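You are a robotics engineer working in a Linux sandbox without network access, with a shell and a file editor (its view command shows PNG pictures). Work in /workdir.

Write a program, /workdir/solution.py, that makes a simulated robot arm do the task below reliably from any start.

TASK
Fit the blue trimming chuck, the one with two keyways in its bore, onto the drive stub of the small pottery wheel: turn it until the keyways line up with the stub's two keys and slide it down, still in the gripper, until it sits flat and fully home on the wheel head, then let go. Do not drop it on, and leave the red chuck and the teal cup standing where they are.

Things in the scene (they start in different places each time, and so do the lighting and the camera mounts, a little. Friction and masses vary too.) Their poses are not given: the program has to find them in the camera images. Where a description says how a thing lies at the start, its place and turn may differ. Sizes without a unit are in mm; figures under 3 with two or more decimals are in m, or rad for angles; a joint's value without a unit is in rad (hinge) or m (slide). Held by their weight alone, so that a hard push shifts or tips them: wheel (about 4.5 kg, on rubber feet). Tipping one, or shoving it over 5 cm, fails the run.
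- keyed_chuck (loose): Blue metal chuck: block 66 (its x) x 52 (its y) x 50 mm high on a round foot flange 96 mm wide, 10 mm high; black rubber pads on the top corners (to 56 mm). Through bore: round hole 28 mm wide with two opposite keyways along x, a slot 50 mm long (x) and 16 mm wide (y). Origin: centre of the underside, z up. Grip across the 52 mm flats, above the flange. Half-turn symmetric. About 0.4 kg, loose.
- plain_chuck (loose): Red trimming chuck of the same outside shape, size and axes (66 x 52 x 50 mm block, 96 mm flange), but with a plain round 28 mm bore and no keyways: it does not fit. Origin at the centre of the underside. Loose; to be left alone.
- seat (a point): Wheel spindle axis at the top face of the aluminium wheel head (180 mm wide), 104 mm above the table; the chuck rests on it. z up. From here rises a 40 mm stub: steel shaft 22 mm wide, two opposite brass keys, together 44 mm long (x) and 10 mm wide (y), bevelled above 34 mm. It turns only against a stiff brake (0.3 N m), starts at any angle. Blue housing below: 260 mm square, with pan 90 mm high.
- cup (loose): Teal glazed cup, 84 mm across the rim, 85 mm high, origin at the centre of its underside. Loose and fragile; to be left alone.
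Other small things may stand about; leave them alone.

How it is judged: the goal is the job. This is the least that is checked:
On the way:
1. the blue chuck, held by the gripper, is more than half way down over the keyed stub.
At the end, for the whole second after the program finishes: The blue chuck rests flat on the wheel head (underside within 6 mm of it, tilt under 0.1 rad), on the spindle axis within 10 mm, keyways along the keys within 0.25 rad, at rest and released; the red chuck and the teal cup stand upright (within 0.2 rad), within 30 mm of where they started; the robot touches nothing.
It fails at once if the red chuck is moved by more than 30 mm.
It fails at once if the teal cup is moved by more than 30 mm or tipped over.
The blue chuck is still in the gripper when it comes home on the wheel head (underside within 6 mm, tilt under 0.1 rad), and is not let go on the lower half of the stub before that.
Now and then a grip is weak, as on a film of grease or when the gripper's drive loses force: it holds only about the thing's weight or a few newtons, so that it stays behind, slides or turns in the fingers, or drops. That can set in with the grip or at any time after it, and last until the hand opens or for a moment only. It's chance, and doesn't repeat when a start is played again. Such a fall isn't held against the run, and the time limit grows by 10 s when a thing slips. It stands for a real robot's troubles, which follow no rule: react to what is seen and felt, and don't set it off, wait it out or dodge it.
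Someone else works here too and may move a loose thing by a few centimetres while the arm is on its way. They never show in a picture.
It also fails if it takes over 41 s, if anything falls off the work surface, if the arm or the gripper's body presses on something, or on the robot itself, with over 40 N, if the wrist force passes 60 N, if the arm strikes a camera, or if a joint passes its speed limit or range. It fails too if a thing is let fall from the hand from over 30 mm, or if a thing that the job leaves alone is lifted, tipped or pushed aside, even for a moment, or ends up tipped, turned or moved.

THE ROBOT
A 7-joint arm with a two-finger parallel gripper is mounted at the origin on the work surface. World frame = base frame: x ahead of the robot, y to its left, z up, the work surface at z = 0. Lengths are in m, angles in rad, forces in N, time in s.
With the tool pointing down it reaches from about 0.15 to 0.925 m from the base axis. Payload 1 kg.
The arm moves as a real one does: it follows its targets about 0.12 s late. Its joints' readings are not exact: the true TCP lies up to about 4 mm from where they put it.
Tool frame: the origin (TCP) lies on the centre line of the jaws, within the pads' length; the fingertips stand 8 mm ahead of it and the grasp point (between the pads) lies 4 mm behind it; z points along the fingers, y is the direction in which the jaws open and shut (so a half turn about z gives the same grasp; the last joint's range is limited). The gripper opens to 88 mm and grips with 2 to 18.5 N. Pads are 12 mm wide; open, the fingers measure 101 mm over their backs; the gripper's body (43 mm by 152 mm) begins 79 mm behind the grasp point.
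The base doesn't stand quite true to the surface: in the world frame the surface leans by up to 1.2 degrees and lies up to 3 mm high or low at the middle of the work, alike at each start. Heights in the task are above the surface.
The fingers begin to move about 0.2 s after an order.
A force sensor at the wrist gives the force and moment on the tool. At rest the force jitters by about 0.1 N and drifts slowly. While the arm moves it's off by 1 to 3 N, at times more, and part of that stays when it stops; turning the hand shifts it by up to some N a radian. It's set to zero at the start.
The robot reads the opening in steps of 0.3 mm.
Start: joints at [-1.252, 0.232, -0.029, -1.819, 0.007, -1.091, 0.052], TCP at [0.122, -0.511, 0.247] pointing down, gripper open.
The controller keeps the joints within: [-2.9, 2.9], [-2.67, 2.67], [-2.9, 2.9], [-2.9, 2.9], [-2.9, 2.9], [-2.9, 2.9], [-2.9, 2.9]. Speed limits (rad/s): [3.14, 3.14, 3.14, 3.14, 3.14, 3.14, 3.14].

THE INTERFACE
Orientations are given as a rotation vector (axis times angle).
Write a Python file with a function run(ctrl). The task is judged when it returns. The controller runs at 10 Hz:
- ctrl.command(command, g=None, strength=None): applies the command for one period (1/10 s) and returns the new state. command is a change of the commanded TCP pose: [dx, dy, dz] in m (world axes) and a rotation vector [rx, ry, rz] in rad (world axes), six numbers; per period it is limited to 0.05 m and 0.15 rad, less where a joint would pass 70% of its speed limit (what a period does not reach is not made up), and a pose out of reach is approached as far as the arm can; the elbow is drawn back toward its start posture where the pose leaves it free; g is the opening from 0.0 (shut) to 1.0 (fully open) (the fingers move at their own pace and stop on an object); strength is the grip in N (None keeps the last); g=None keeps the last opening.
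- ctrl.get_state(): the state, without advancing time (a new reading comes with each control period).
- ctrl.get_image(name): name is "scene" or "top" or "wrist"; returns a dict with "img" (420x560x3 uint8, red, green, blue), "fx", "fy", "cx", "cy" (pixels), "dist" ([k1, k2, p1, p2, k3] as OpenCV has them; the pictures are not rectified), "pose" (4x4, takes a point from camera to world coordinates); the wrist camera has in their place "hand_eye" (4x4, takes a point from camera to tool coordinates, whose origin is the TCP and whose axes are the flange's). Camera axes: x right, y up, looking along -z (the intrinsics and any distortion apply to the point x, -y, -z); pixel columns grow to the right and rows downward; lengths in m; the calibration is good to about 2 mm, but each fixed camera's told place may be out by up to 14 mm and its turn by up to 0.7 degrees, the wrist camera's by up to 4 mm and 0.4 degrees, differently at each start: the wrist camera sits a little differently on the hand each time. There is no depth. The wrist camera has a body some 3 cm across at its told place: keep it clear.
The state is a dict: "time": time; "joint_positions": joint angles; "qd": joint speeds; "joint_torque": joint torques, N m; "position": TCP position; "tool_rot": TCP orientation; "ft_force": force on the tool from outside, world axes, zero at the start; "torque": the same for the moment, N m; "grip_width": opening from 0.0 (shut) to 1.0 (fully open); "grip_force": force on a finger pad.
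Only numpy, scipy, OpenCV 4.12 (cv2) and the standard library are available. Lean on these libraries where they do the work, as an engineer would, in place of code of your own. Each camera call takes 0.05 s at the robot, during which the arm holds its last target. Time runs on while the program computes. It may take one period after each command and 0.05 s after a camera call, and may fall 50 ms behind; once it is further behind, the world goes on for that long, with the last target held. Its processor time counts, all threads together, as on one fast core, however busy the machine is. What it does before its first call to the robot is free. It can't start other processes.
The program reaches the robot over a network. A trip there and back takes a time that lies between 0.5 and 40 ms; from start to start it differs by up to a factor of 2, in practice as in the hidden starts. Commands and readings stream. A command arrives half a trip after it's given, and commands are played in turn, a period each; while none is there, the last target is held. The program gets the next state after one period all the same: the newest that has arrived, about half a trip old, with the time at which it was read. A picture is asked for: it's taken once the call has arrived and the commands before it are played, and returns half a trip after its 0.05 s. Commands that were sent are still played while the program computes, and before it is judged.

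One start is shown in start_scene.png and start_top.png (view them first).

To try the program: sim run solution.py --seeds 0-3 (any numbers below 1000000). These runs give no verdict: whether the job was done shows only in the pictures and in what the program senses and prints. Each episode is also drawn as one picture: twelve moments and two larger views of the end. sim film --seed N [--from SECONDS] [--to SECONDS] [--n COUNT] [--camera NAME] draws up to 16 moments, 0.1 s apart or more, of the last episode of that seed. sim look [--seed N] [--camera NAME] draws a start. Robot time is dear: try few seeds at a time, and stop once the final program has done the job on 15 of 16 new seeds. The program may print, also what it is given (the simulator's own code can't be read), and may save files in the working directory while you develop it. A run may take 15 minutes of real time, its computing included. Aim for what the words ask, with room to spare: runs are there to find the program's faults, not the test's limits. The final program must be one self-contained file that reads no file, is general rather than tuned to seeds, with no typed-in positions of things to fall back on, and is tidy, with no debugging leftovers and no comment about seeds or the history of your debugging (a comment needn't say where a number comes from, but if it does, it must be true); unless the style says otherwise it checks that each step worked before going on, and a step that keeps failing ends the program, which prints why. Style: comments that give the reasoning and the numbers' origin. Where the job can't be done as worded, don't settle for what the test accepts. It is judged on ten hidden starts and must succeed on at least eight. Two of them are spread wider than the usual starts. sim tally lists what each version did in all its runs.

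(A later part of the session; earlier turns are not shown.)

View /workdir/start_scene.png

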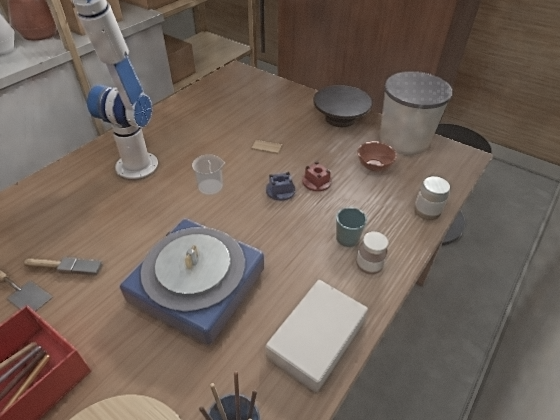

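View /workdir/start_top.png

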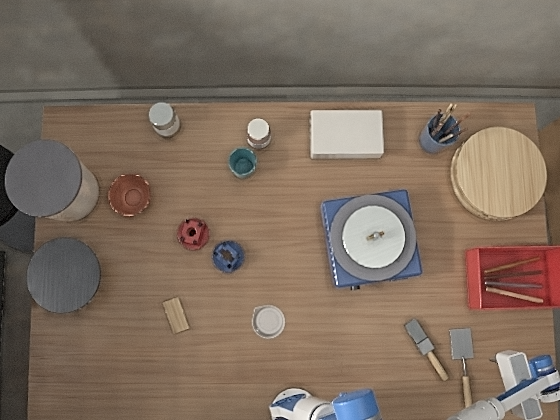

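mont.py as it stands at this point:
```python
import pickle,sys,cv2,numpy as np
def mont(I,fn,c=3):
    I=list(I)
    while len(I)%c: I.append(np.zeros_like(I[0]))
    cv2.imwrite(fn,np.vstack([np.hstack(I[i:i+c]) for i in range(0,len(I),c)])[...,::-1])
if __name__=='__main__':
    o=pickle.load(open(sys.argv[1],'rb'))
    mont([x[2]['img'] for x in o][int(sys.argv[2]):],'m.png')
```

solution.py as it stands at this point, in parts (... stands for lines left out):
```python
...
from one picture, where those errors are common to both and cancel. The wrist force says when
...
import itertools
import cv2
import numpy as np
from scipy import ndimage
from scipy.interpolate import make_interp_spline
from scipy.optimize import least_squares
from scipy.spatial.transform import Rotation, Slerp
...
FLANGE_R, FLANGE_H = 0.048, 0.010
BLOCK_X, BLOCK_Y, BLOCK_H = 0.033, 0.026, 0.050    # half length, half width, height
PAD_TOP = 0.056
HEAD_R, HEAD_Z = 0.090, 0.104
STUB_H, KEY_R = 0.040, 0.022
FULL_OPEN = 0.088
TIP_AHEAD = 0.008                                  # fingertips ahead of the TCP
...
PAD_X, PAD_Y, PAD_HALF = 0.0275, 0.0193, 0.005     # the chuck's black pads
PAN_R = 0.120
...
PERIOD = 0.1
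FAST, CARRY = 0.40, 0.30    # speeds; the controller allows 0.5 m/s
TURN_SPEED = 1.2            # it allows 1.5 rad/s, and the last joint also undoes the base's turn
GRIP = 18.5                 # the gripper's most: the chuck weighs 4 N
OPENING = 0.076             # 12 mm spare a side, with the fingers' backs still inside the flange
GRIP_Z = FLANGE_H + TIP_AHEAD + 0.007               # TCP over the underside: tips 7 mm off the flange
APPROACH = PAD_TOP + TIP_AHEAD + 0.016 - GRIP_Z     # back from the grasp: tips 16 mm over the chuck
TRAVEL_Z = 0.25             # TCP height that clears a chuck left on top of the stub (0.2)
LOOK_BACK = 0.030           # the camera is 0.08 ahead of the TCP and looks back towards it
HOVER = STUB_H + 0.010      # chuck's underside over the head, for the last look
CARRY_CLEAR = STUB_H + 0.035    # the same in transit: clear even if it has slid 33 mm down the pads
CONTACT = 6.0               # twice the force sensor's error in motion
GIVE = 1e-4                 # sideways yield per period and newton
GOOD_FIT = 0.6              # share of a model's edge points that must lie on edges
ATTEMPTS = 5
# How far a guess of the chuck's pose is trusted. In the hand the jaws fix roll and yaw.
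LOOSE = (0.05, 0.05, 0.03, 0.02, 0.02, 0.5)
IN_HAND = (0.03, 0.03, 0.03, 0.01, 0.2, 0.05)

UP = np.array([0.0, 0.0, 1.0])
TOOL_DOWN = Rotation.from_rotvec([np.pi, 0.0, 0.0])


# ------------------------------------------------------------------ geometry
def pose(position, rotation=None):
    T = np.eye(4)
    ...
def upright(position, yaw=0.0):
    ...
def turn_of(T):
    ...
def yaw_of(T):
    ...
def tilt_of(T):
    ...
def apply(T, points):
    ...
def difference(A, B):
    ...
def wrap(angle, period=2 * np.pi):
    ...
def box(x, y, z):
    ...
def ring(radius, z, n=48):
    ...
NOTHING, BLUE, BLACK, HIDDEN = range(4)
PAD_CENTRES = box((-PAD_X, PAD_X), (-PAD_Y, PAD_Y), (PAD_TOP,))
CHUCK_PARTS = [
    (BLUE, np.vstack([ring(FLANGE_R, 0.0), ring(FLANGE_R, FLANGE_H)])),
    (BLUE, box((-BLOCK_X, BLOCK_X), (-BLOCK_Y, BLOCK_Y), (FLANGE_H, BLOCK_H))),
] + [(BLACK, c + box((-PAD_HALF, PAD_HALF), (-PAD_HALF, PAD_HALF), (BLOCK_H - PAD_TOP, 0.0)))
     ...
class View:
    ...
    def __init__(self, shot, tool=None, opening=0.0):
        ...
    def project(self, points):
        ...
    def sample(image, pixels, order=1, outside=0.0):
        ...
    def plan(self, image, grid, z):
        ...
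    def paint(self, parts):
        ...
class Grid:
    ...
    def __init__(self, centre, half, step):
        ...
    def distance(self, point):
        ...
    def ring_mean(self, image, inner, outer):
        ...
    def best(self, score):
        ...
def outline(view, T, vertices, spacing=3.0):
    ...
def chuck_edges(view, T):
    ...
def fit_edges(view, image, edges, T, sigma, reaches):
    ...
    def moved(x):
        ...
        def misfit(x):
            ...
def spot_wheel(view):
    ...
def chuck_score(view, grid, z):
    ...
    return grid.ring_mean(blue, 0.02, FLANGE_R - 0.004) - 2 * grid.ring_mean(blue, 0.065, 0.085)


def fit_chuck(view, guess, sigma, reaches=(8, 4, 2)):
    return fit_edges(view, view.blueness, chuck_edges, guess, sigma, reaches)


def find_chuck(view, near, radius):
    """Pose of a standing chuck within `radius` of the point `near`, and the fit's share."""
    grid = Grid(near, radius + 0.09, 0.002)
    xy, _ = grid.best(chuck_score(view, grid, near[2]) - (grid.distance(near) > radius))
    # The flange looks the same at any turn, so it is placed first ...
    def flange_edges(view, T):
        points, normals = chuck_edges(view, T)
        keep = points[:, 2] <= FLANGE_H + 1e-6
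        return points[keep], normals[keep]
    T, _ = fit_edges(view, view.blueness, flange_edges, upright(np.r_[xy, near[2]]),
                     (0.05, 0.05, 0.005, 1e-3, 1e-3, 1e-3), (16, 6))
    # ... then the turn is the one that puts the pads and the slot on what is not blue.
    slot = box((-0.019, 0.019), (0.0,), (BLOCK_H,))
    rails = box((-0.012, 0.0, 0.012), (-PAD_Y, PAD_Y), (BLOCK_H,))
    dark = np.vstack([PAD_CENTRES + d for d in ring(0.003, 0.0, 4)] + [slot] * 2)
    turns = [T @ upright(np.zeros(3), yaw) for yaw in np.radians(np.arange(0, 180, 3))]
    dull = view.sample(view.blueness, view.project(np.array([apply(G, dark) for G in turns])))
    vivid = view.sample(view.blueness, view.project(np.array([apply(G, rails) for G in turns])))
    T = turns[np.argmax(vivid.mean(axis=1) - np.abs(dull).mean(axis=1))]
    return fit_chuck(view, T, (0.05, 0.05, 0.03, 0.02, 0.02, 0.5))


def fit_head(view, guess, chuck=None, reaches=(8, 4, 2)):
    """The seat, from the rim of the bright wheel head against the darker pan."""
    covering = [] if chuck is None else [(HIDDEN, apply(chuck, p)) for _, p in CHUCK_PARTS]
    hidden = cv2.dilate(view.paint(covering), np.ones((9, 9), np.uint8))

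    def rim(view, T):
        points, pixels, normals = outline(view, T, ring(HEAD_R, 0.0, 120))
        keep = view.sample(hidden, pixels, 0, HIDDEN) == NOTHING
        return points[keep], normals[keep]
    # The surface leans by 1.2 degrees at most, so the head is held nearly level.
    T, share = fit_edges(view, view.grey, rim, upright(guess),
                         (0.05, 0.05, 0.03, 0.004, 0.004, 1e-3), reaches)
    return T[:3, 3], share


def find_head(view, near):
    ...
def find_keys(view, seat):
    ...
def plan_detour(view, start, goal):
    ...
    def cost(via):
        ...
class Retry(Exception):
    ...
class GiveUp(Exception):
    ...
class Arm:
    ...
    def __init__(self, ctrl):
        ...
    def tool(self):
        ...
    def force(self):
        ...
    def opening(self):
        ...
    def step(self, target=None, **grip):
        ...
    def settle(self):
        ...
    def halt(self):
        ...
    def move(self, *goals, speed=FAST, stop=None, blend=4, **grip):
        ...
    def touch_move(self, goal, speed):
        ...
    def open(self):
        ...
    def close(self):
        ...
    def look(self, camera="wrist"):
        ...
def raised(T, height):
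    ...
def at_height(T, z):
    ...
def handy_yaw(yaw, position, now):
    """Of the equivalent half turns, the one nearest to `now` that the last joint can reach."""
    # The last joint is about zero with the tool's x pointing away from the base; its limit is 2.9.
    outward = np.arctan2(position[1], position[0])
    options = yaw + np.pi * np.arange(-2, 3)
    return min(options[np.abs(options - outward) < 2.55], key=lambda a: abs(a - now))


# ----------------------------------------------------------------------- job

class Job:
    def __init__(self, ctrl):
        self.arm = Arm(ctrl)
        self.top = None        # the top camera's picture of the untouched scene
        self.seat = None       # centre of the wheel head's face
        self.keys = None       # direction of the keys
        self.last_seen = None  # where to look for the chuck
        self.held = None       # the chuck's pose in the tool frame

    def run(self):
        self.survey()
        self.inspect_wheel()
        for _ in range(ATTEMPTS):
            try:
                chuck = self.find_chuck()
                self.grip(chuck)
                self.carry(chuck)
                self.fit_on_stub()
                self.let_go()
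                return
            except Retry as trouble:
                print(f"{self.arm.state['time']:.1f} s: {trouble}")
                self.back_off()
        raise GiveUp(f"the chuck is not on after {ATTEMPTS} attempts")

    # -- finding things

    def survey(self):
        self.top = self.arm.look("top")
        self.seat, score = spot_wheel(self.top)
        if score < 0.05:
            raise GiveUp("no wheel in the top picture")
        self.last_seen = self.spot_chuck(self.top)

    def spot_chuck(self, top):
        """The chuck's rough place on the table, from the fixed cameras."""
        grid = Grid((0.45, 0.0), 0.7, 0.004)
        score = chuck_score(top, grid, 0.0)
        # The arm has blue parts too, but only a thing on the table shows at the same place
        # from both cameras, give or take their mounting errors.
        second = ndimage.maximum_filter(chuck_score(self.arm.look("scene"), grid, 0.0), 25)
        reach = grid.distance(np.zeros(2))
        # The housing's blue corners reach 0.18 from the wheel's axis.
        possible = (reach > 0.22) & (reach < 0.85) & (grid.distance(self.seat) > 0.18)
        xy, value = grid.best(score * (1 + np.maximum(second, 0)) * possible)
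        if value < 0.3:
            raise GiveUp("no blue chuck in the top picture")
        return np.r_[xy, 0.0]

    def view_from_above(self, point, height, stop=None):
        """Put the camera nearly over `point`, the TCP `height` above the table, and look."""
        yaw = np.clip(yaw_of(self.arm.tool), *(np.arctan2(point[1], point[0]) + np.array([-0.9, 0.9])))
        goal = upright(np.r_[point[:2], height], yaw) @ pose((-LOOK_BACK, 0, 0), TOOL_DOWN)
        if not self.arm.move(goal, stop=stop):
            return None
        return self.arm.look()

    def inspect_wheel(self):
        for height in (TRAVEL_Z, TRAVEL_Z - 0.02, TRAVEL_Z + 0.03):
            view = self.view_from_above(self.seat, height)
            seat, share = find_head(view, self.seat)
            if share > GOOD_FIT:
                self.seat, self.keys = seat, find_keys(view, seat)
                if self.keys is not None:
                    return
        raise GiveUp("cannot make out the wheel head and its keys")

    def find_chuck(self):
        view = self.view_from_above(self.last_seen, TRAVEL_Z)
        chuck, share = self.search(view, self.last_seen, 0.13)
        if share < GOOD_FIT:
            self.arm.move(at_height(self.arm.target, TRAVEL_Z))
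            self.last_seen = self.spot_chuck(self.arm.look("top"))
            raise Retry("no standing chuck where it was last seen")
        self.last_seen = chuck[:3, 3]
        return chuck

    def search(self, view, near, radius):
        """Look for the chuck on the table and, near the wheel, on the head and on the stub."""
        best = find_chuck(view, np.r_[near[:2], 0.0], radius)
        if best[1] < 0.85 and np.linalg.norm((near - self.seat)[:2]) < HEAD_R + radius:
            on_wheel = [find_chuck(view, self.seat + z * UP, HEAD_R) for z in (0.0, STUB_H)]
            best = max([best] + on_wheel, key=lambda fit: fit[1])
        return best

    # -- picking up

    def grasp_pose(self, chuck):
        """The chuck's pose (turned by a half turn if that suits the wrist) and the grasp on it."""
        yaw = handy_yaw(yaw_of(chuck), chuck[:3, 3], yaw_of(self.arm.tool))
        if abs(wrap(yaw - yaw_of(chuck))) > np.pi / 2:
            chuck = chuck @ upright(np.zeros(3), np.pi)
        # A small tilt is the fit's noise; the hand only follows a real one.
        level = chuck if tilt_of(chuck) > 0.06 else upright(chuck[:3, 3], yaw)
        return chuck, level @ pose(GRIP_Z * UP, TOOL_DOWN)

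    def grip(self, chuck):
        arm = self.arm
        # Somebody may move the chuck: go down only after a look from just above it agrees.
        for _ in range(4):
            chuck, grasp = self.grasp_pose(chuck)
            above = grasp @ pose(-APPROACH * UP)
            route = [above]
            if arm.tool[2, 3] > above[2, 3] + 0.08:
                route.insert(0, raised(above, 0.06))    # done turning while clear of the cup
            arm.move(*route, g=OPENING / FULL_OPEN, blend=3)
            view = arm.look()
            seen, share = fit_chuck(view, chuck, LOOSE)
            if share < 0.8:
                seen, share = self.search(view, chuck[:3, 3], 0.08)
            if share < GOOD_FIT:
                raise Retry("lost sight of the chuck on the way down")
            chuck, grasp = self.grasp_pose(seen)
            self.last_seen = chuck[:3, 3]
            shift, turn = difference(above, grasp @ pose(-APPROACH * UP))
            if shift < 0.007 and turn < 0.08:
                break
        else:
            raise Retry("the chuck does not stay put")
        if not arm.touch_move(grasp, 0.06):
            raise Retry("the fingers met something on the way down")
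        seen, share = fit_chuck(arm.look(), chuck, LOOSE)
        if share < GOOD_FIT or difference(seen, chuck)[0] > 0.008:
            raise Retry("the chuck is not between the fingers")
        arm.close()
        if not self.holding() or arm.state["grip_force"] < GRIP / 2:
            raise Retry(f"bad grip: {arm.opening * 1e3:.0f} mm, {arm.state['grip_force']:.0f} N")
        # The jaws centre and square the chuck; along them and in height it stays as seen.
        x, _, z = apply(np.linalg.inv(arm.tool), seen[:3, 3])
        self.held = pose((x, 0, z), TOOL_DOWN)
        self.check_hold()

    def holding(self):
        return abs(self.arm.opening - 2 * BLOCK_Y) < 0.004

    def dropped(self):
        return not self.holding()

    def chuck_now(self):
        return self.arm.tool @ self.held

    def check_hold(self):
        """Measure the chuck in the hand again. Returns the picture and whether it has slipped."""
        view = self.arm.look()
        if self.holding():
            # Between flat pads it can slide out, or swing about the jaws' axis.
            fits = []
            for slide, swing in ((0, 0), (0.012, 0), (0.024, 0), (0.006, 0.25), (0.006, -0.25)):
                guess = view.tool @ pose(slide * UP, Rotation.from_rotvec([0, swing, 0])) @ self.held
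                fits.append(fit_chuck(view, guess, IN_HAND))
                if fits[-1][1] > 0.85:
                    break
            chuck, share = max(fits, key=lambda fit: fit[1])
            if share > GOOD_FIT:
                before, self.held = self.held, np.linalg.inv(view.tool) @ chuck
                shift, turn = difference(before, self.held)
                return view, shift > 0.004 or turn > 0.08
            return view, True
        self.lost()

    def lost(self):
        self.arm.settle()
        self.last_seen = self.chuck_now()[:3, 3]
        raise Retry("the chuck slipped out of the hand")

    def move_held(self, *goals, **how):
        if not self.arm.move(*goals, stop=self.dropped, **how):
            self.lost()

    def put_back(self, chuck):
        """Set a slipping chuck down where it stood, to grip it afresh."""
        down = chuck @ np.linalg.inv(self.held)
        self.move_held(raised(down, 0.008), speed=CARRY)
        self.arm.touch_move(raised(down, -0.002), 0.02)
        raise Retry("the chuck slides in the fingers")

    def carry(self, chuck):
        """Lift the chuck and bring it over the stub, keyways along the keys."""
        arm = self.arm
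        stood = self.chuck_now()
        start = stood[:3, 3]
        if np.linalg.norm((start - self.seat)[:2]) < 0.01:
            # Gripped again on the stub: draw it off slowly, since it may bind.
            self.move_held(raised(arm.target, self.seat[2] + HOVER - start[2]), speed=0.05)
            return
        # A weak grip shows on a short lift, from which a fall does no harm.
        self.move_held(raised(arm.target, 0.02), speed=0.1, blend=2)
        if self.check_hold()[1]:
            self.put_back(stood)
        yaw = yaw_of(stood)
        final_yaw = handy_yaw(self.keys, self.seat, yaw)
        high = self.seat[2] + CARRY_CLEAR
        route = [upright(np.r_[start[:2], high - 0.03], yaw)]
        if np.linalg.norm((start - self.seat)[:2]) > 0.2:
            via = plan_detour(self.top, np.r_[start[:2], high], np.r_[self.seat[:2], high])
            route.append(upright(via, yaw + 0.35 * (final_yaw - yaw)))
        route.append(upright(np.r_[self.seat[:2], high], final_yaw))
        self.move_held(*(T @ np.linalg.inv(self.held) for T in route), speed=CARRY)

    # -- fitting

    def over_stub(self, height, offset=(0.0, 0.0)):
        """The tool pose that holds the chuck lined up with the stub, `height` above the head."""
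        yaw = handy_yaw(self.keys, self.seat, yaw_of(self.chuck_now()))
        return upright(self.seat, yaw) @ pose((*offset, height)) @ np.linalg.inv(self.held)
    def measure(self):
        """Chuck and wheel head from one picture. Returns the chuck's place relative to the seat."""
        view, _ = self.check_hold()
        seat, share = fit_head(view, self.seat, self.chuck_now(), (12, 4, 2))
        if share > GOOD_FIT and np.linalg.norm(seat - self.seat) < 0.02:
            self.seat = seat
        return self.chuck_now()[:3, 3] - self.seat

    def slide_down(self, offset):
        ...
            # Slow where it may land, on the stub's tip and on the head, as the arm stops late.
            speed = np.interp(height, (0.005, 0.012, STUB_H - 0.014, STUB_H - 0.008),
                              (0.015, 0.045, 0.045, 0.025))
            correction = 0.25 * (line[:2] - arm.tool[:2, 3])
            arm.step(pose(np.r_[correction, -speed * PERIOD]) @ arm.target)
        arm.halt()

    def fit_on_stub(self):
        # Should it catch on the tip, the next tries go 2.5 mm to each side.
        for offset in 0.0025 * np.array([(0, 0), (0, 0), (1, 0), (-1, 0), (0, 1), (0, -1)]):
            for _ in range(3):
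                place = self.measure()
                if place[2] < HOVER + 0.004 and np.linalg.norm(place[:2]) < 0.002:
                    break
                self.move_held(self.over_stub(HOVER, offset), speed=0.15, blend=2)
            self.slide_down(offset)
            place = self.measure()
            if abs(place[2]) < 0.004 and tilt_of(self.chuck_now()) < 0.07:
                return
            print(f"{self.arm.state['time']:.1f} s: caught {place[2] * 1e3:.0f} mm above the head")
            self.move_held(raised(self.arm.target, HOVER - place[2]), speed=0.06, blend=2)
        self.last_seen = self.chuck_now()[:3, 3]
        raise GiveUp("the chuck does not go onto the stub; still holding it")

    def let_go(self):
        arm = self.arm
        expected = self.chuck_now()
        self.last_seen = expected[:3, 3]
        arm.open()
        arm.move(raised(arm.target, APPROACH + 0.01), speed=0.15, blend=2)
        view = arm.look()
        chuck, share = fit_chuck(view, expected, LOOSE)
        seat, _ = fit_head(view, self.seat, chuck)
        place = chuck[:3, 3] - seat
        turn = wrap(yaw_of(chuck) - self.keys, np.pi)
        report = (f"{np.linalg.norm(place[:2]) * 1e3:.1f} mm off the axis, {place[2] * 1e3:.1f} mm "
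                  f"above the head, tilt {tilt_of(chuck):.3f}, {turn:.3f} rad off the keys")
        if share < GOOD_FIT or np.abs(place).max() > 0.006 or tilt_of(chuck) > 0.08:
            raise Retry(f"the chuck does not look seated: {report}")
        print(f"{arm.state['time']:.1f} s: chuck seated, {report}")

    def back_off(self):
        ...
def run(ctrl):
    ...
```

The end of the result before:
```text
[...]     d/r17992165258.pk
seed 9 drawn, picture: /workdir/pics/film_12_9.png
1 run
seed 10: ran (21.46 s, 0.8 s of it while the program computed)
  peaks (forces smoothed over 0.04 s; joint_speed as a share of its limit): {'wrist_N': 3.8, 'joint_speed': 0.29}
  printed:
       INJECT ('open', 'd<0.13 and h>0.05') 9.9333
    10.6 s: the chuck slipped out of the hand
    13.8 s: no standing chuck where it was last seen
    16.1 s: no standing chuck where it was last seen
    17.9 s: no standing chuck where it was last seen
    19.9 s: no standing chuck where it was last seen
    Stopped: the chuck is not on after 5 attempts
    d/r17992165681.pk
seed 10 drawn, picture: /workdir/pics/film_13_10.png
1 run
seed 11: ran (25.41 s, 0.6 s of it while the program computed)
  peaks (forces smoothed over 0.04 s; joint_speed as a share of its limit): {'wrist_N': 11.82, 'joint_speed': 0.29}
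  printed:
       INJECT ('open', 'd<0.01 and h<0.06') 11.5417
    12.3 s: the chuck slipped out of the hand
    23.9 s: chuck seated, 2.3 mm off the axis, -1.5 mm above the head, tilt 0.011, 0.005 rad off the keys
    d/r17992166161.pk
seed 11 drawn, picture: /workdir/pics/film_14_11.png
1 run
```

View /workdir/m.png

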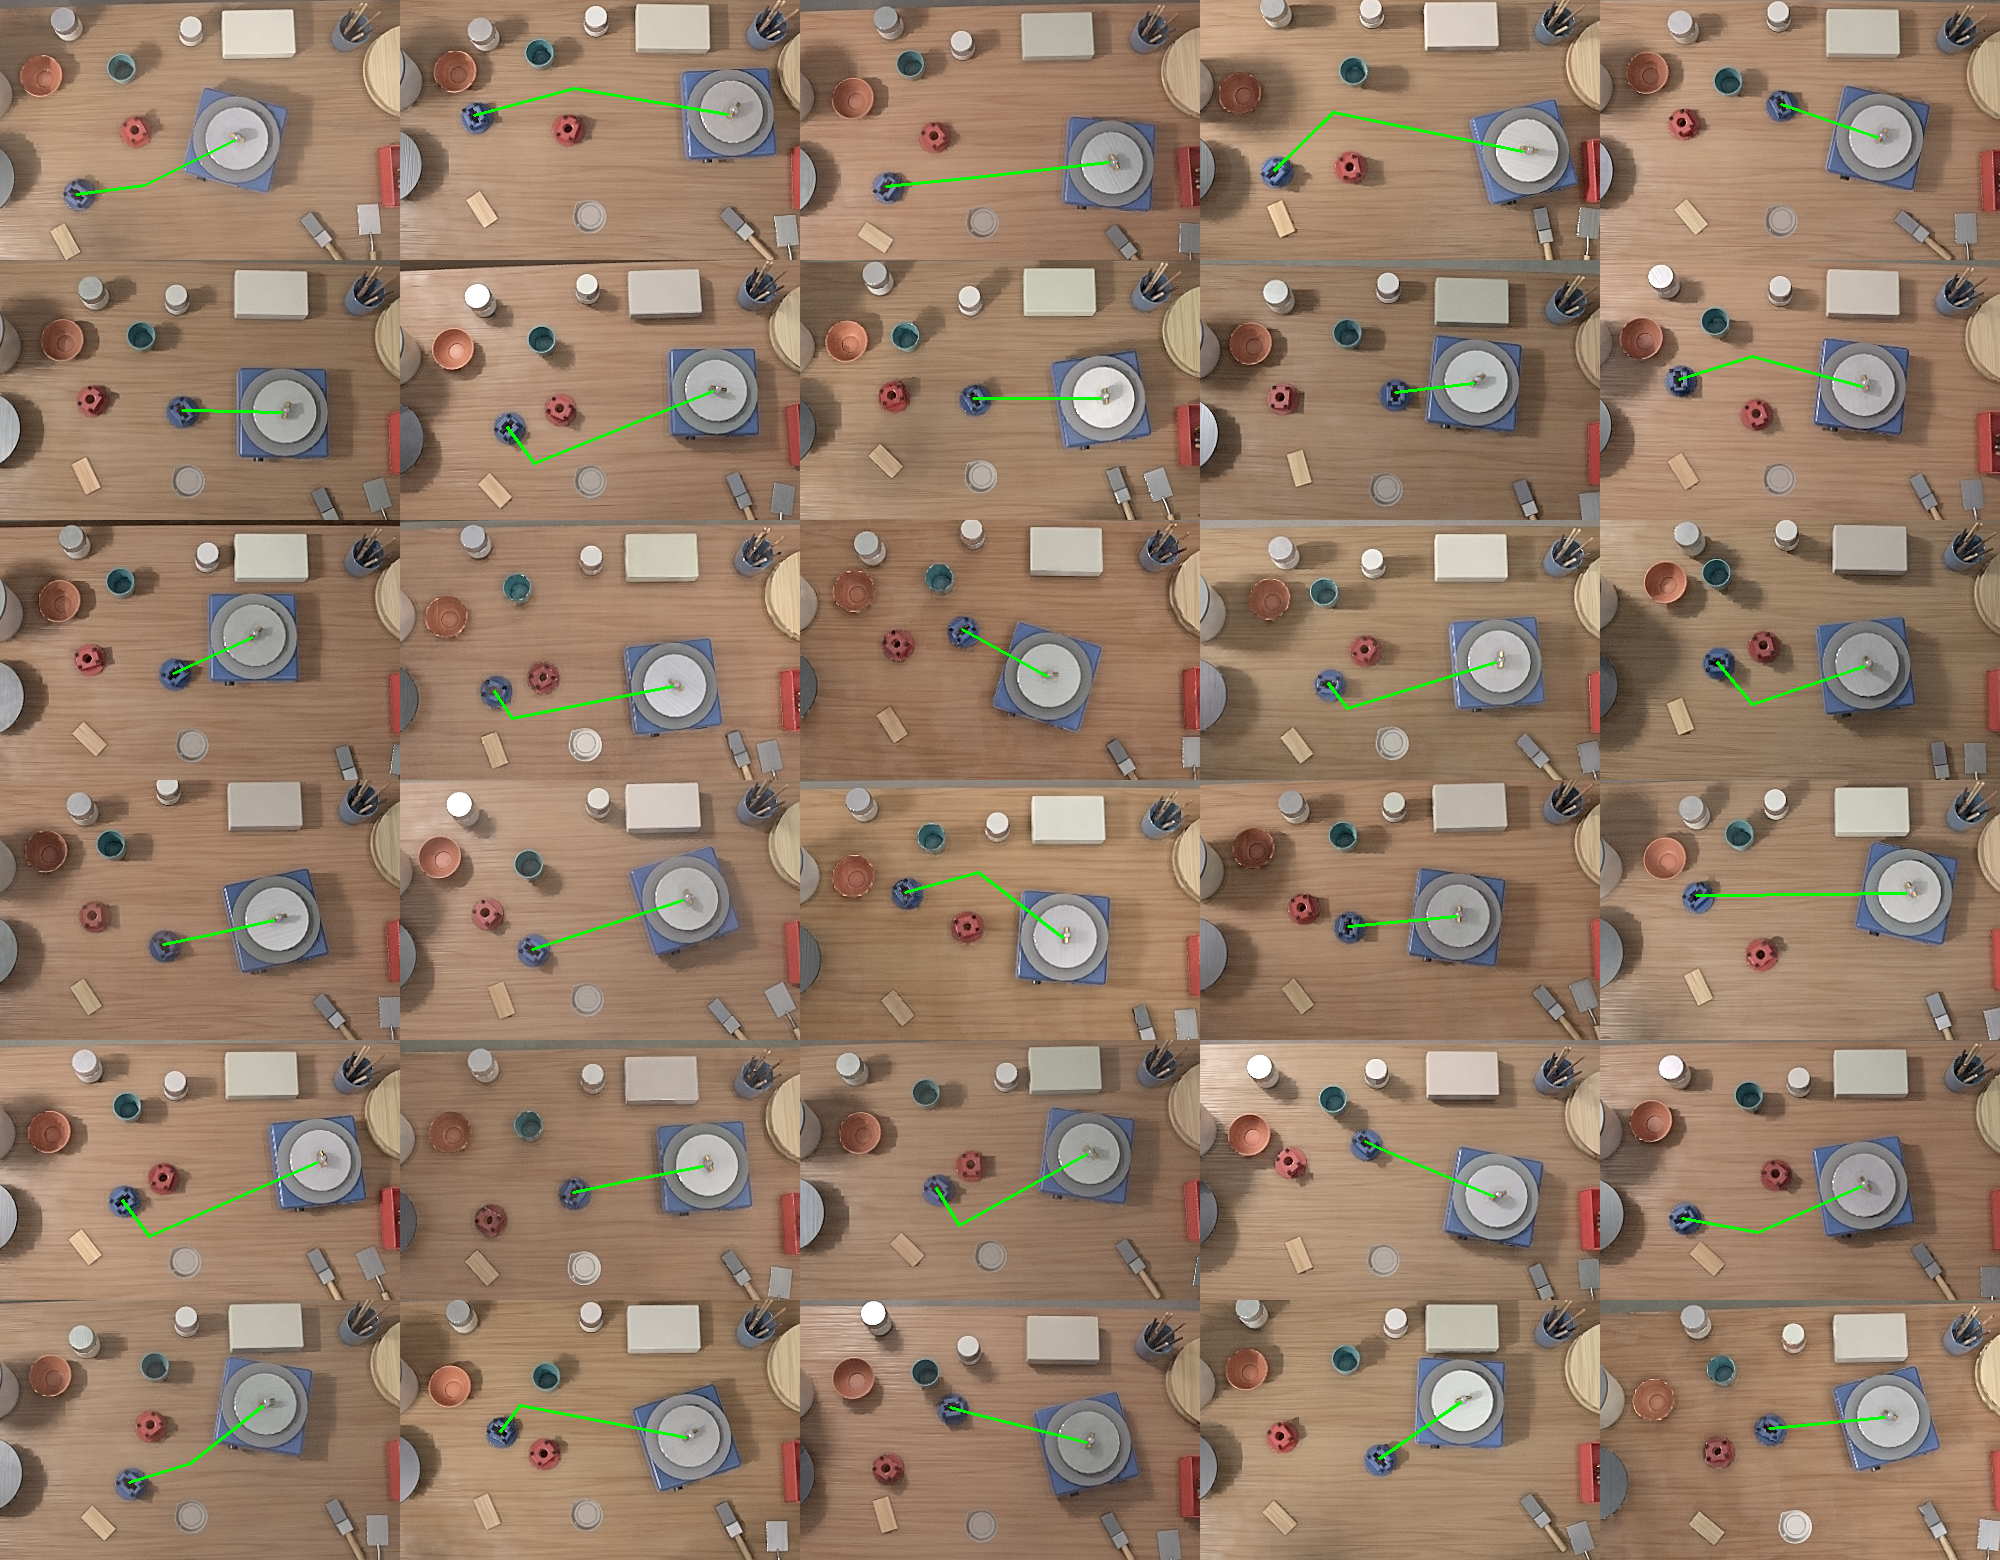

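```bash
cd /workdir; python3 - <<'E'
import pickle
from mont import mont
I=[]
for f in ('d/r17992165258.pk','d/r17992165681.pk'):
    ims=pickle.load(open(f,'rb'))[1];I+=[x[2]['img'] for x in ims[8:11]]
for f in ('d/r17992164196.pk','d/r17992164705.pk','d/r17992166161.pk'):
    ims=pickle.load(open(f,'rb'))[1];I+=[[x[2]['img'] for x in ims if x[3]['grip_width']>.8][5]]
mont(I,'m.png')
E
```

View /workdir/m.png

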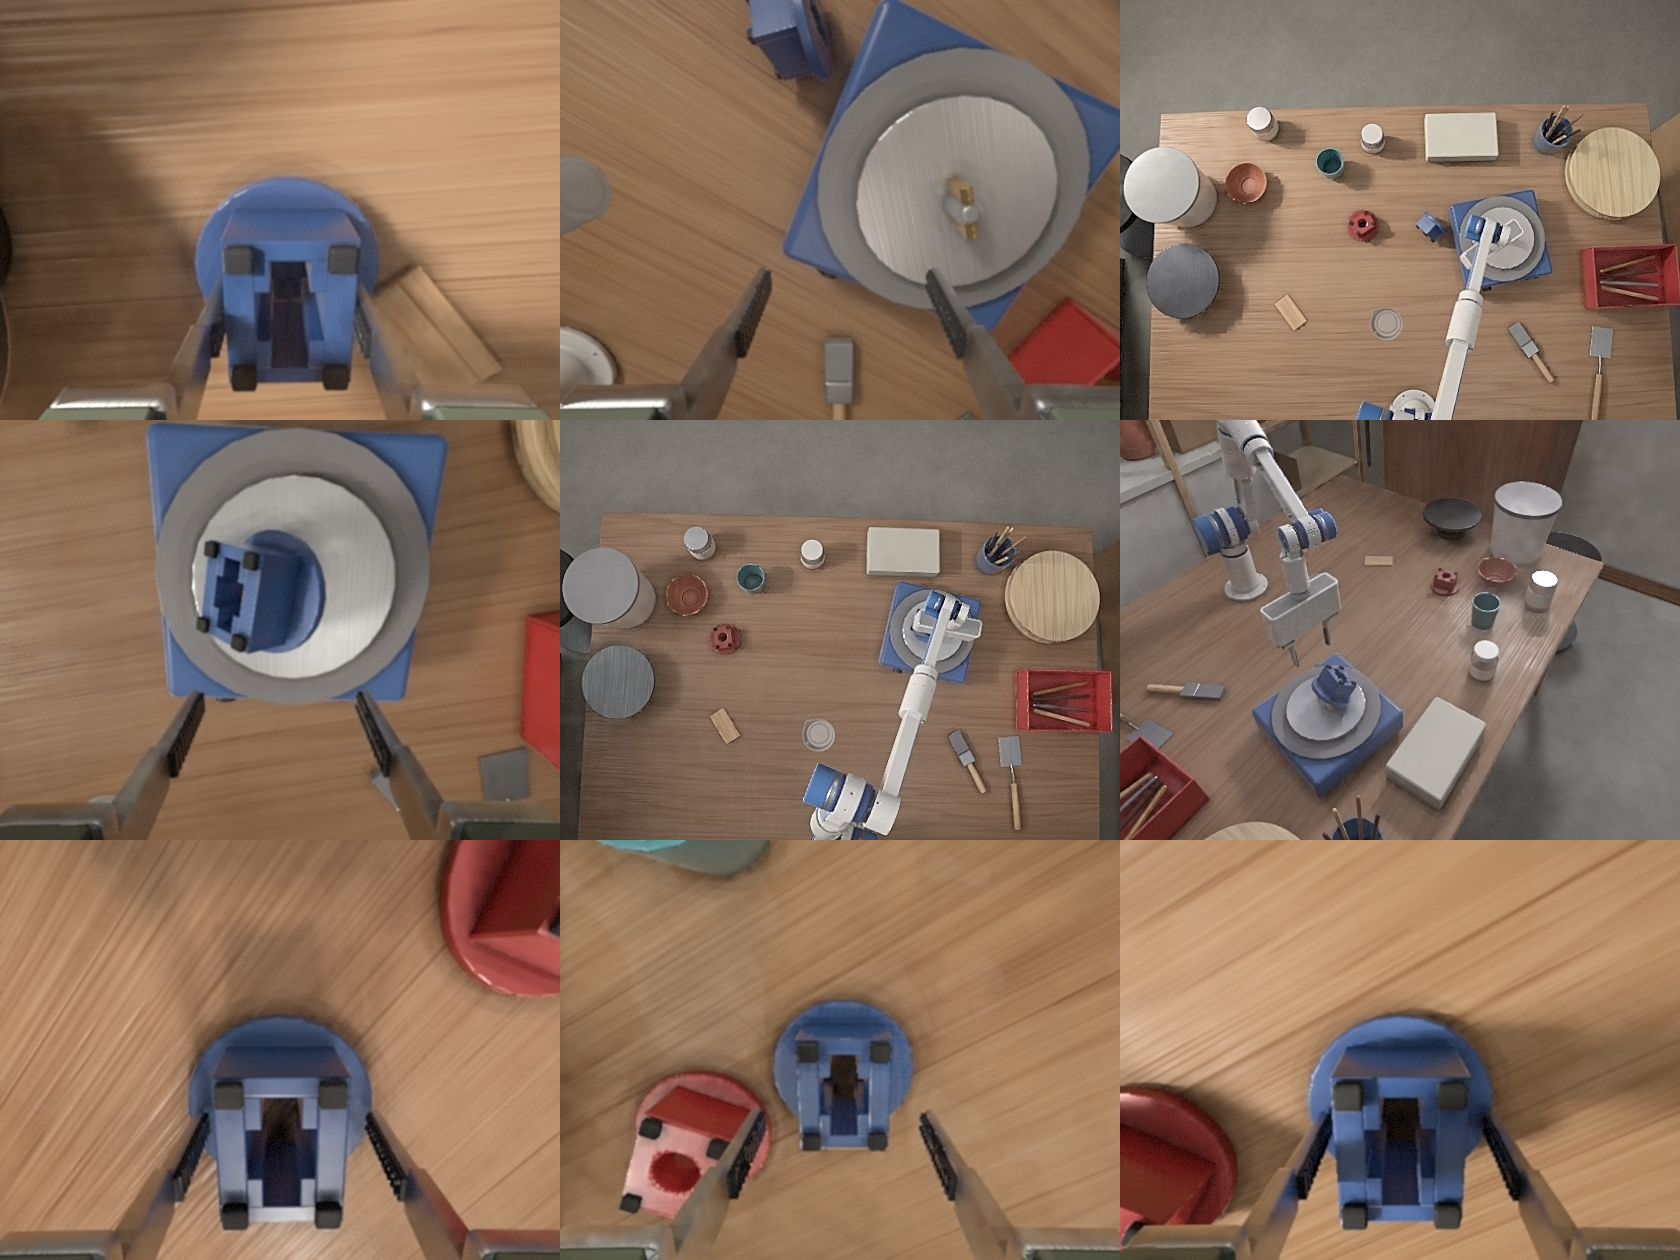

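```bash
cd /workdir; python3 - <<'E'
s=open('solution.py').read()
def rep(a,b):
    global s
    assert s.count(a)==1,a
    s=s.replace(a,b)
rep('''def fit_head(view''','''def find_leaning_chuck(view):
    """Pose of a chuck at any height and lean, as long as its four black pads show."""
    black = (view.blue < 0.5) & (np.abs(view.tint) < 0.12) & (view.grey < 0.65 * np.median(view.grey))
    black = ndimage.binary_opening(black & (view.paint([]) == NOTHING), iterations=2)
    _, _, stats, centres = cv2.connectedComponentsWithStats(black.astype(np.uint8))
    # A pad covers 60 to 700 pixels at the distances used, and has blue beside it.
    beside = view.sample(cv2.blur(view.blue, (41, 41)), centres)
    blobs = [i for i in np.argsort(-beside) if 30 < stats[i, cv2.CC_STAT_AREA] < 900 and beside[i] > 0.15]
    corners = PAD_CENTRES[[0, 1, 3, 2]] - 0.002 * UP    # in order round the block
    guesses = []
    for four in itertools.combinations(centres[blobs[:8]], 4):
        quad = cv2.convexHull(np.float32(four))
        for first in range(2 if len(quad) == 4 else 0):
            _, turns, shifts, errors = cv2.solvePnPGeneric(
                corners, np.roll(quad, first, axis=0), view.K, view.dist, flags=cv2.SOLVEPNP_IPPE)
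            for turn, shift, error in zip(turns, shifts, errors.ravel()):
                if error < 3:
                    T = view.camera @ pose(shift.ravel(), Rotation.from_rotvec(turn.ravel()))
                    if T[2, 2] > np.cos(MAX_LEAN) and -0.03 < T[2, 3] < HEAD_Z + STUB_H + 0.03:
                        guesses.append((error, T))
    fits = [fit_chuck(view, T, FREE, (12, 6, 4, 2)) for _, T in sorted(guesses, key=lambda g: g[0])[:4]]
    return max(fits, key=lambda fit: fit[1], default=(None, 0.0))


def fit_head(view''')
rep('''IN_HAND = (0.03''','''FREE = (0.05, 0.05, 0.05, 0.3, 0.3, 0.5)
IN_HAND = (0.03''')
rep('''GOOD_FIT = 0.6              # share of a model's edge points that must lie on edges
''','''GOOD_FIT, SURE_FIT = 0.6, 0.8   # share of a model's edge points on edges: enough; look no further
MAX_LEAN = 0.9              # a chuck leaning more cannot be gripped from above
''')
rep('''        """Look for the chuck on the table and, near the wheel, on the head and on the stub."""
        best = find_chuck(view, np.r_[near[:2], 0.0], radius)
        if best[1] < 0.85 and np.linalg.norm((near - self.seat)[:2]) < HEAD_R + radius:
            on_wheel = [find_chuck(view, self.seat + z * UP, HEAD_R) for z in (0.0, STUB_H)]
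            best = max([best] + on_wheel, key=lambda fit: fit[1])
        return best
''','''        """Look for the chuck on the table, then where and how a fall may have left it."""
        ways = [lambda: find_chuck(view, np.r_[near[:2], 0.0], radius),
                lambda: find_leaning_chuck(view)]
        if np.linalg.norm((near - self.seat)[:2]) < HEAD_R + radius:
            ways += [lambda: find_chuck(view, self.seat, HEAD_R),
                     lambda: find_chuck(view, self.seat + STUB_H * UP, HEAD_R)]
        return best_fit(way() for way in ways)
''')
rep('''    fits = [fit_chuck(view, T, FREE, (12, 6, 4, 2)) for _, T in sorted(guesses, key=lambda g: g[0])[:4]]
    return max(fits, key=lambda fit: fit[1], default=(None, 0.0))
''','''    guesses.sort(key=lambda guess: guess[0])
    return best_fit(fit_chuck(view, T, FREE, (12, 6, 4, 2)) for _, T in guesses[:4])
''')
rep('''def find_chuck(view, near''','''def best_fit(fits):
    """The best of a lazy run of (pose, share) fits, stopping at the first sure one."""
    best = (None, 0.0)
    for fit in fits:
        best = max(best, fit, key=lambda f: f[1])
        if best[1] > SURE_FIT:
            break
    return best


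def find_chuck(view, near''')
a=s.index("    def holding(self)");b=s.index("    def lost(self)")
s=s[:a]+'''    def dropped(self):
        return self.arm.opening < 2 * BLOCK_Y - 0.008

    def chuck_now(self):
        return self.arm.tool @ self.held

    def check_hold(self):
        """Measure the chuck in the hand again. Returns the picture and whether it has slipped."""
        if self.dropped():
            self.lost()
        view = self.arm.look()
        # Between flat pads it can slide along the fingers, or swing about the jaws' axis.
        slips = [(0, 0), (0.012, 0), (-0.007, 0), (0.024, 0), (0.006, 0.25), (0.006, -0.25)]
        chuck, share = best_fit(
            fit_chuck(view, view.tool @ pose(slide * UP, Rotation.from_rotvec([0, swing, 0])) @ self.held,
                      IN_HAND) for slide, swing in slips)
        if share < GOOD_FIT:
            return view, True
        before, self.held = self.held, np.linalg.inv(view.tool) @ chuck
        shift, turn = difference(before, self.held)
        return view, shift > 0.004 or turn > 0.08

'''+s[b:]
rep('''        if not self.holding() or arm.state["grip_force"] < GRIP / 2:''','''        if abs(arm.opening - 2 * BLOCK_Y) > 0.004 or arm.state["grip_force"] < GRIP / 2:''')
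rep("            if share < 0.8:","            if share < SURE_FIT:")
rep("arm.touch_move(grasp, 0.06)","arm.touch_move(grasp, 0.045)")
a=s.index("    def carry(self");b=s.index("    # -- fitting")
s=s[:a]+'''    def carry(self):
        """Lift the chuck and bring it over the stub, keyways along the keys."""
        arm = self.arm
        stood = self.chuck_now()
        start, yaw = stood[:3, 3], yaw_of(stood)
        final_yaw = handy_yaw(self.keys, self.seat, yaw)
        high = self.seat[2] + CARRY_CLEAR
        away = np.linalg.norm((start - self.seat)[:2])
        # A weak grip shows on a short lift, from which a fall does no harm. The lift is along
        # the bore, which also draws the chuck off the stub if it has fallen onto that.
        self.move_held(arm.target @ pose(-0.02 * UP), speed=0.06, blend=2)
        if self.check_hold()[1]:
            self.put_back(stood)
        if away < 0.2:
            self.move_held(raised(arm.target, max(0.0, high - self.chuck_now()[2, 3])), speed=0.08)
            route = []
        else:
            via = plan_detour(self.top, np.r_[start[:2], high], np.r_[self.seat[:2], high])
            route = [upright(np.r_[start[:2], high - 0.03], yaw),
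                     upright(via, yaw + 0.35 * (final_yaw - yaw))]
        route.append(upright(np.r_[self.seat[:2], high], final_yaw))
        self.move_held(*(T @ np.linalg.inv(self.held) for T in route), speed=CARRY)

'''+s[b:]
rep("self.carry(chuck)","self.carry()")
a=s.index("    def fit_on_stub(self");b=s.index("    def let_go")
s=s[:a]+'''    def recheck_keys(self):
        """A knock can turn the wheel: draw the chuck aside until the camera sees the keys."""
        over = self.over_stub(CARRY_CLEAR)
        self.move_held(over, over @ pose((-0.065, 0, 0)), speed=0.15, blend=2)
        keys = find_keys(self.arm.look(), self.seat)
        if keys is not None:
            self.keys = keys
        self.move_held(self.over_stub(CARRY_CLEAR), speed=0.15, blend=2)

    def fit_on_stub(self):
        # Should it keep catching on the tip, the later tries go 2.5 mm to each side.
        offsets = 0.0025 * np.array([(0, 0), (0, 0), (1, 0), (-1, 0), (0, 1), (0, -1)])
        for attempt, offset in enumerate(offsets):
            for _ in range(3):
                self.measure()
                shift, turn = difference(self.arm.tool, self.over_stub(HOVER, offset))
                if shift < 0.003 and turn < 0.03:    # slide_down takes out the rest
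                    break
                self.move_held(self.over_stub(HOVER, offset), speed=0.15, blend=2)
            self.slide_down(offset)
            height = self.measure()
            if abs(height) < 0.005 and tilt_of(self.chuck_now()) < 0.07:
                return
            print(f"{self.arm.state['time']:.1f} s: caught {height * 1e3:.0f} mm above the head")
            self.move_held(raised(self.arm.target, HOVER - height), speed=0.06, blend=2)
            if attempt == 0:
                self.recheck_keys()
        raise GiveUp("the chuck does not go onto the stub; still holding it")

'''+s[b:]
rep("Returns the chuck's place relative to the seat.","Returns the chuck's height over the head.")
rep("        return self.chuck_now()[:3, 3] - self.seat\n","        return self.chuck_now()[2, 3] - self.seat[2]\n")
rep('''    def view_from_above(self, point, height, stop=None):''','''    def view_from_above(self, point, height):''')
rep('''        if not self.arm.move(goal, stop=stop):
            return None
''','''        self.arm.move(goal)
''')
rep('''        view = self.view_from_above(self.last_seen, TRAVEL_Z)
        chuck, share = self.search(view, self.last_seen, 0.13)
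        if share < GOOD_FIT:
            self.arm.move(at_height(self.arm.target, TRAVEL_Z))
            self.last_seen = self.spot_chuck(self.arm.look("top"))
            raise Retry("no standing chuck where it was last seen")
        self.last_seen = chuck[:3, 3]
        return chuck
''','''        """Look where the chuck was last seen, then from higher up, then where the fixed cameras say."""
        for height, spot in ((TRAVEL_Z, False), (TRAVEL_Z + 0.08, False), (TRAVEL_Z, True)):
            if spot:
                self.last_seen = self.spot_chuck(self.arm.look("top"))
            view = self.view_from_above(self.last_seen, height)
            chuck, share = self.search(view, self.last_seen, 0.6 * height)
            if share > GOOD_FIT:
                self.last_seen = chuck[:3, 3]
                return chuck
        raise GiveUp("no chuck in sight that can be gripped from above; it may have fallen over")
''')
rep('''        self.arm.settle()
        self.last_seen = self.chuck_now()[:3, 3]
''','''        self.last_seen = self.chuck_now()[:3, 3]
        self.arm.settle()
''')
rep('''        x, _, z = apply(np.linalg.inv(arm.tool), seen[:3, 3])''','''        x, _, z = apply(np.linalg.inv(arm.tool), seen[:3, 3])''')
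open('solution.py','w').write(s)
E
cat > t3.py <<'E'
from solution import *
import pickle,glob,time
def V(x):
    s=x[3]
    return View(x[2],pose(s['position'],Rotation.from_rotvec(s['tool_rot'])),s['grip_width']*.088)
for f in sorted(glob.glob('d/r*.pk')):
    log,ims,fits=pickle.load(open(f,'rb'));r=[]
    for i,x in enumerate(ims):
        if x[1]=='wrist' and x[3]['grip_width']>.8:
            T,sh=find_leaning_chuck(V(x)); old=max([a[2][1] for a in fits if a[1]==i and a[0]=='fit_chuck'],default=-1)
            r.append(f"{i}:{old:.2f}/{sh:.2f}"+(f"(t{tilt_of(T):.2f} z{T[2,3]*1e3:.0f})" if sh>.5 else ''))
    print(f[-9:],*r)
    print('      held',*[f'{a[2][1]:.2f}' for a in fits if ims[a[1]][3]['grip_width']<.8])
E
python3 t3.py
```

```text
159329.pk 2:-1.00/0.00 3:0.96/0.00 4:0.92/0.00 5:0.85/0.00 11:0.95/0.00
      held 0.88 0.87 0.87 1.00 0.86 1.00 0.87 1.00
160233.pk 2:-1.00/0.00 3:0.98/0.00 4:0.95/0.00 5:0.92/0.00 11:0.98/0.00
      held 0.94 0.94 0.97 1.00 0.97 1.00 0.98 1.00
160245.pk 2:-1.00/0.00 3:0.98/0.00 4:0.97/0.00 5:0.91/0.00 11:0.96/0.00
      held 0.97 0.95 0.95 1.00 0.96 1.00 0.94 1.00
160254.pk 2:-1.00/0.00 3:0.95/0.00 4:0.95/0.00 5:0.90/0.00 11:0.98/0.00
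      held 0.96 0.96 0.97 0.99 0.97 0.99 0.96 0.98
160312.pk 2:-1.00/0.00 3:0.98/0.00 4:0.97/0.00 5:0.94/0.00 6:0.89/0.00 12:0.98/0.00
      held 0.95 0.95 0.96 1.00 0.95 1.00 0.96 0.99
160506.pk 2:-1.00/0.00 3:0.25/0.00 6:0.29/0.00 9:0.30/0.00 12:0.19/0.00 15:0.26/0.00
      held
160577.pk 2:-1.00/0.00 3:0.98/0.00 4:0.98/0.00 5:0.91/0.00 11:0.98/0.00
      held 0.96 0.96 0.94 0.99 0.90 1.00 0.95 1.00
164196.pk 2:-1.00/0.00 3:0.98/0.00 4:0.96/0.00 5:0.79/0.00 8:0.98/0.00 9:0.94/0.00 10:0.80/0.00 16:0.93/0.00
      held 0.87 0.85 0.75 0.48 0.52 0.51 0.86 0.87 0.93 1.00 0.92 0.99 0.90 1.00
164705.pk 2:-1.00/0.00 3:0.98/0.00 4:0.95/0.00 5:0.96/0.00 6:0.94/0.00 9:0.96/0.00 10:0.96/0.00 11:0.85/0.00 17:0.95/0.00
      held 0.94 0.94 0.91 0.91 0.94 1.00 0.92 1.00 0.92 1.00
165258.pk 2:-1.00/0.00 3:0.98/0.00 4:0.94/0.00 5:0.97/0.00 6:0.92/0.00 9:0.30/0.00 12:0.35/0.00 15:0.27/0.00 18:0.01/0.00
      held 0.98 0.97
165681.pk 2:-1.00/0.00 3:0.98/0.00 4:0.95/0.00 5:0.91/0.00 8:0.54/0.00 11:0.22/0.00 14:0.23/0.00 17:0.11/0.00
      held 0.94 0.94
166161.pk 2:-1.00/0.00 3:0.98/0.00 4:0.94/0.00 5:0.94/0.00 10:1.00/0.00 11:0.95/0.00 12:0.90/0.00 17:0.96/0.00
      held 0.96 0.95 0.97 1.00 0.95 0.96 1.00 0.94 1.00 0.95 1.00
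```

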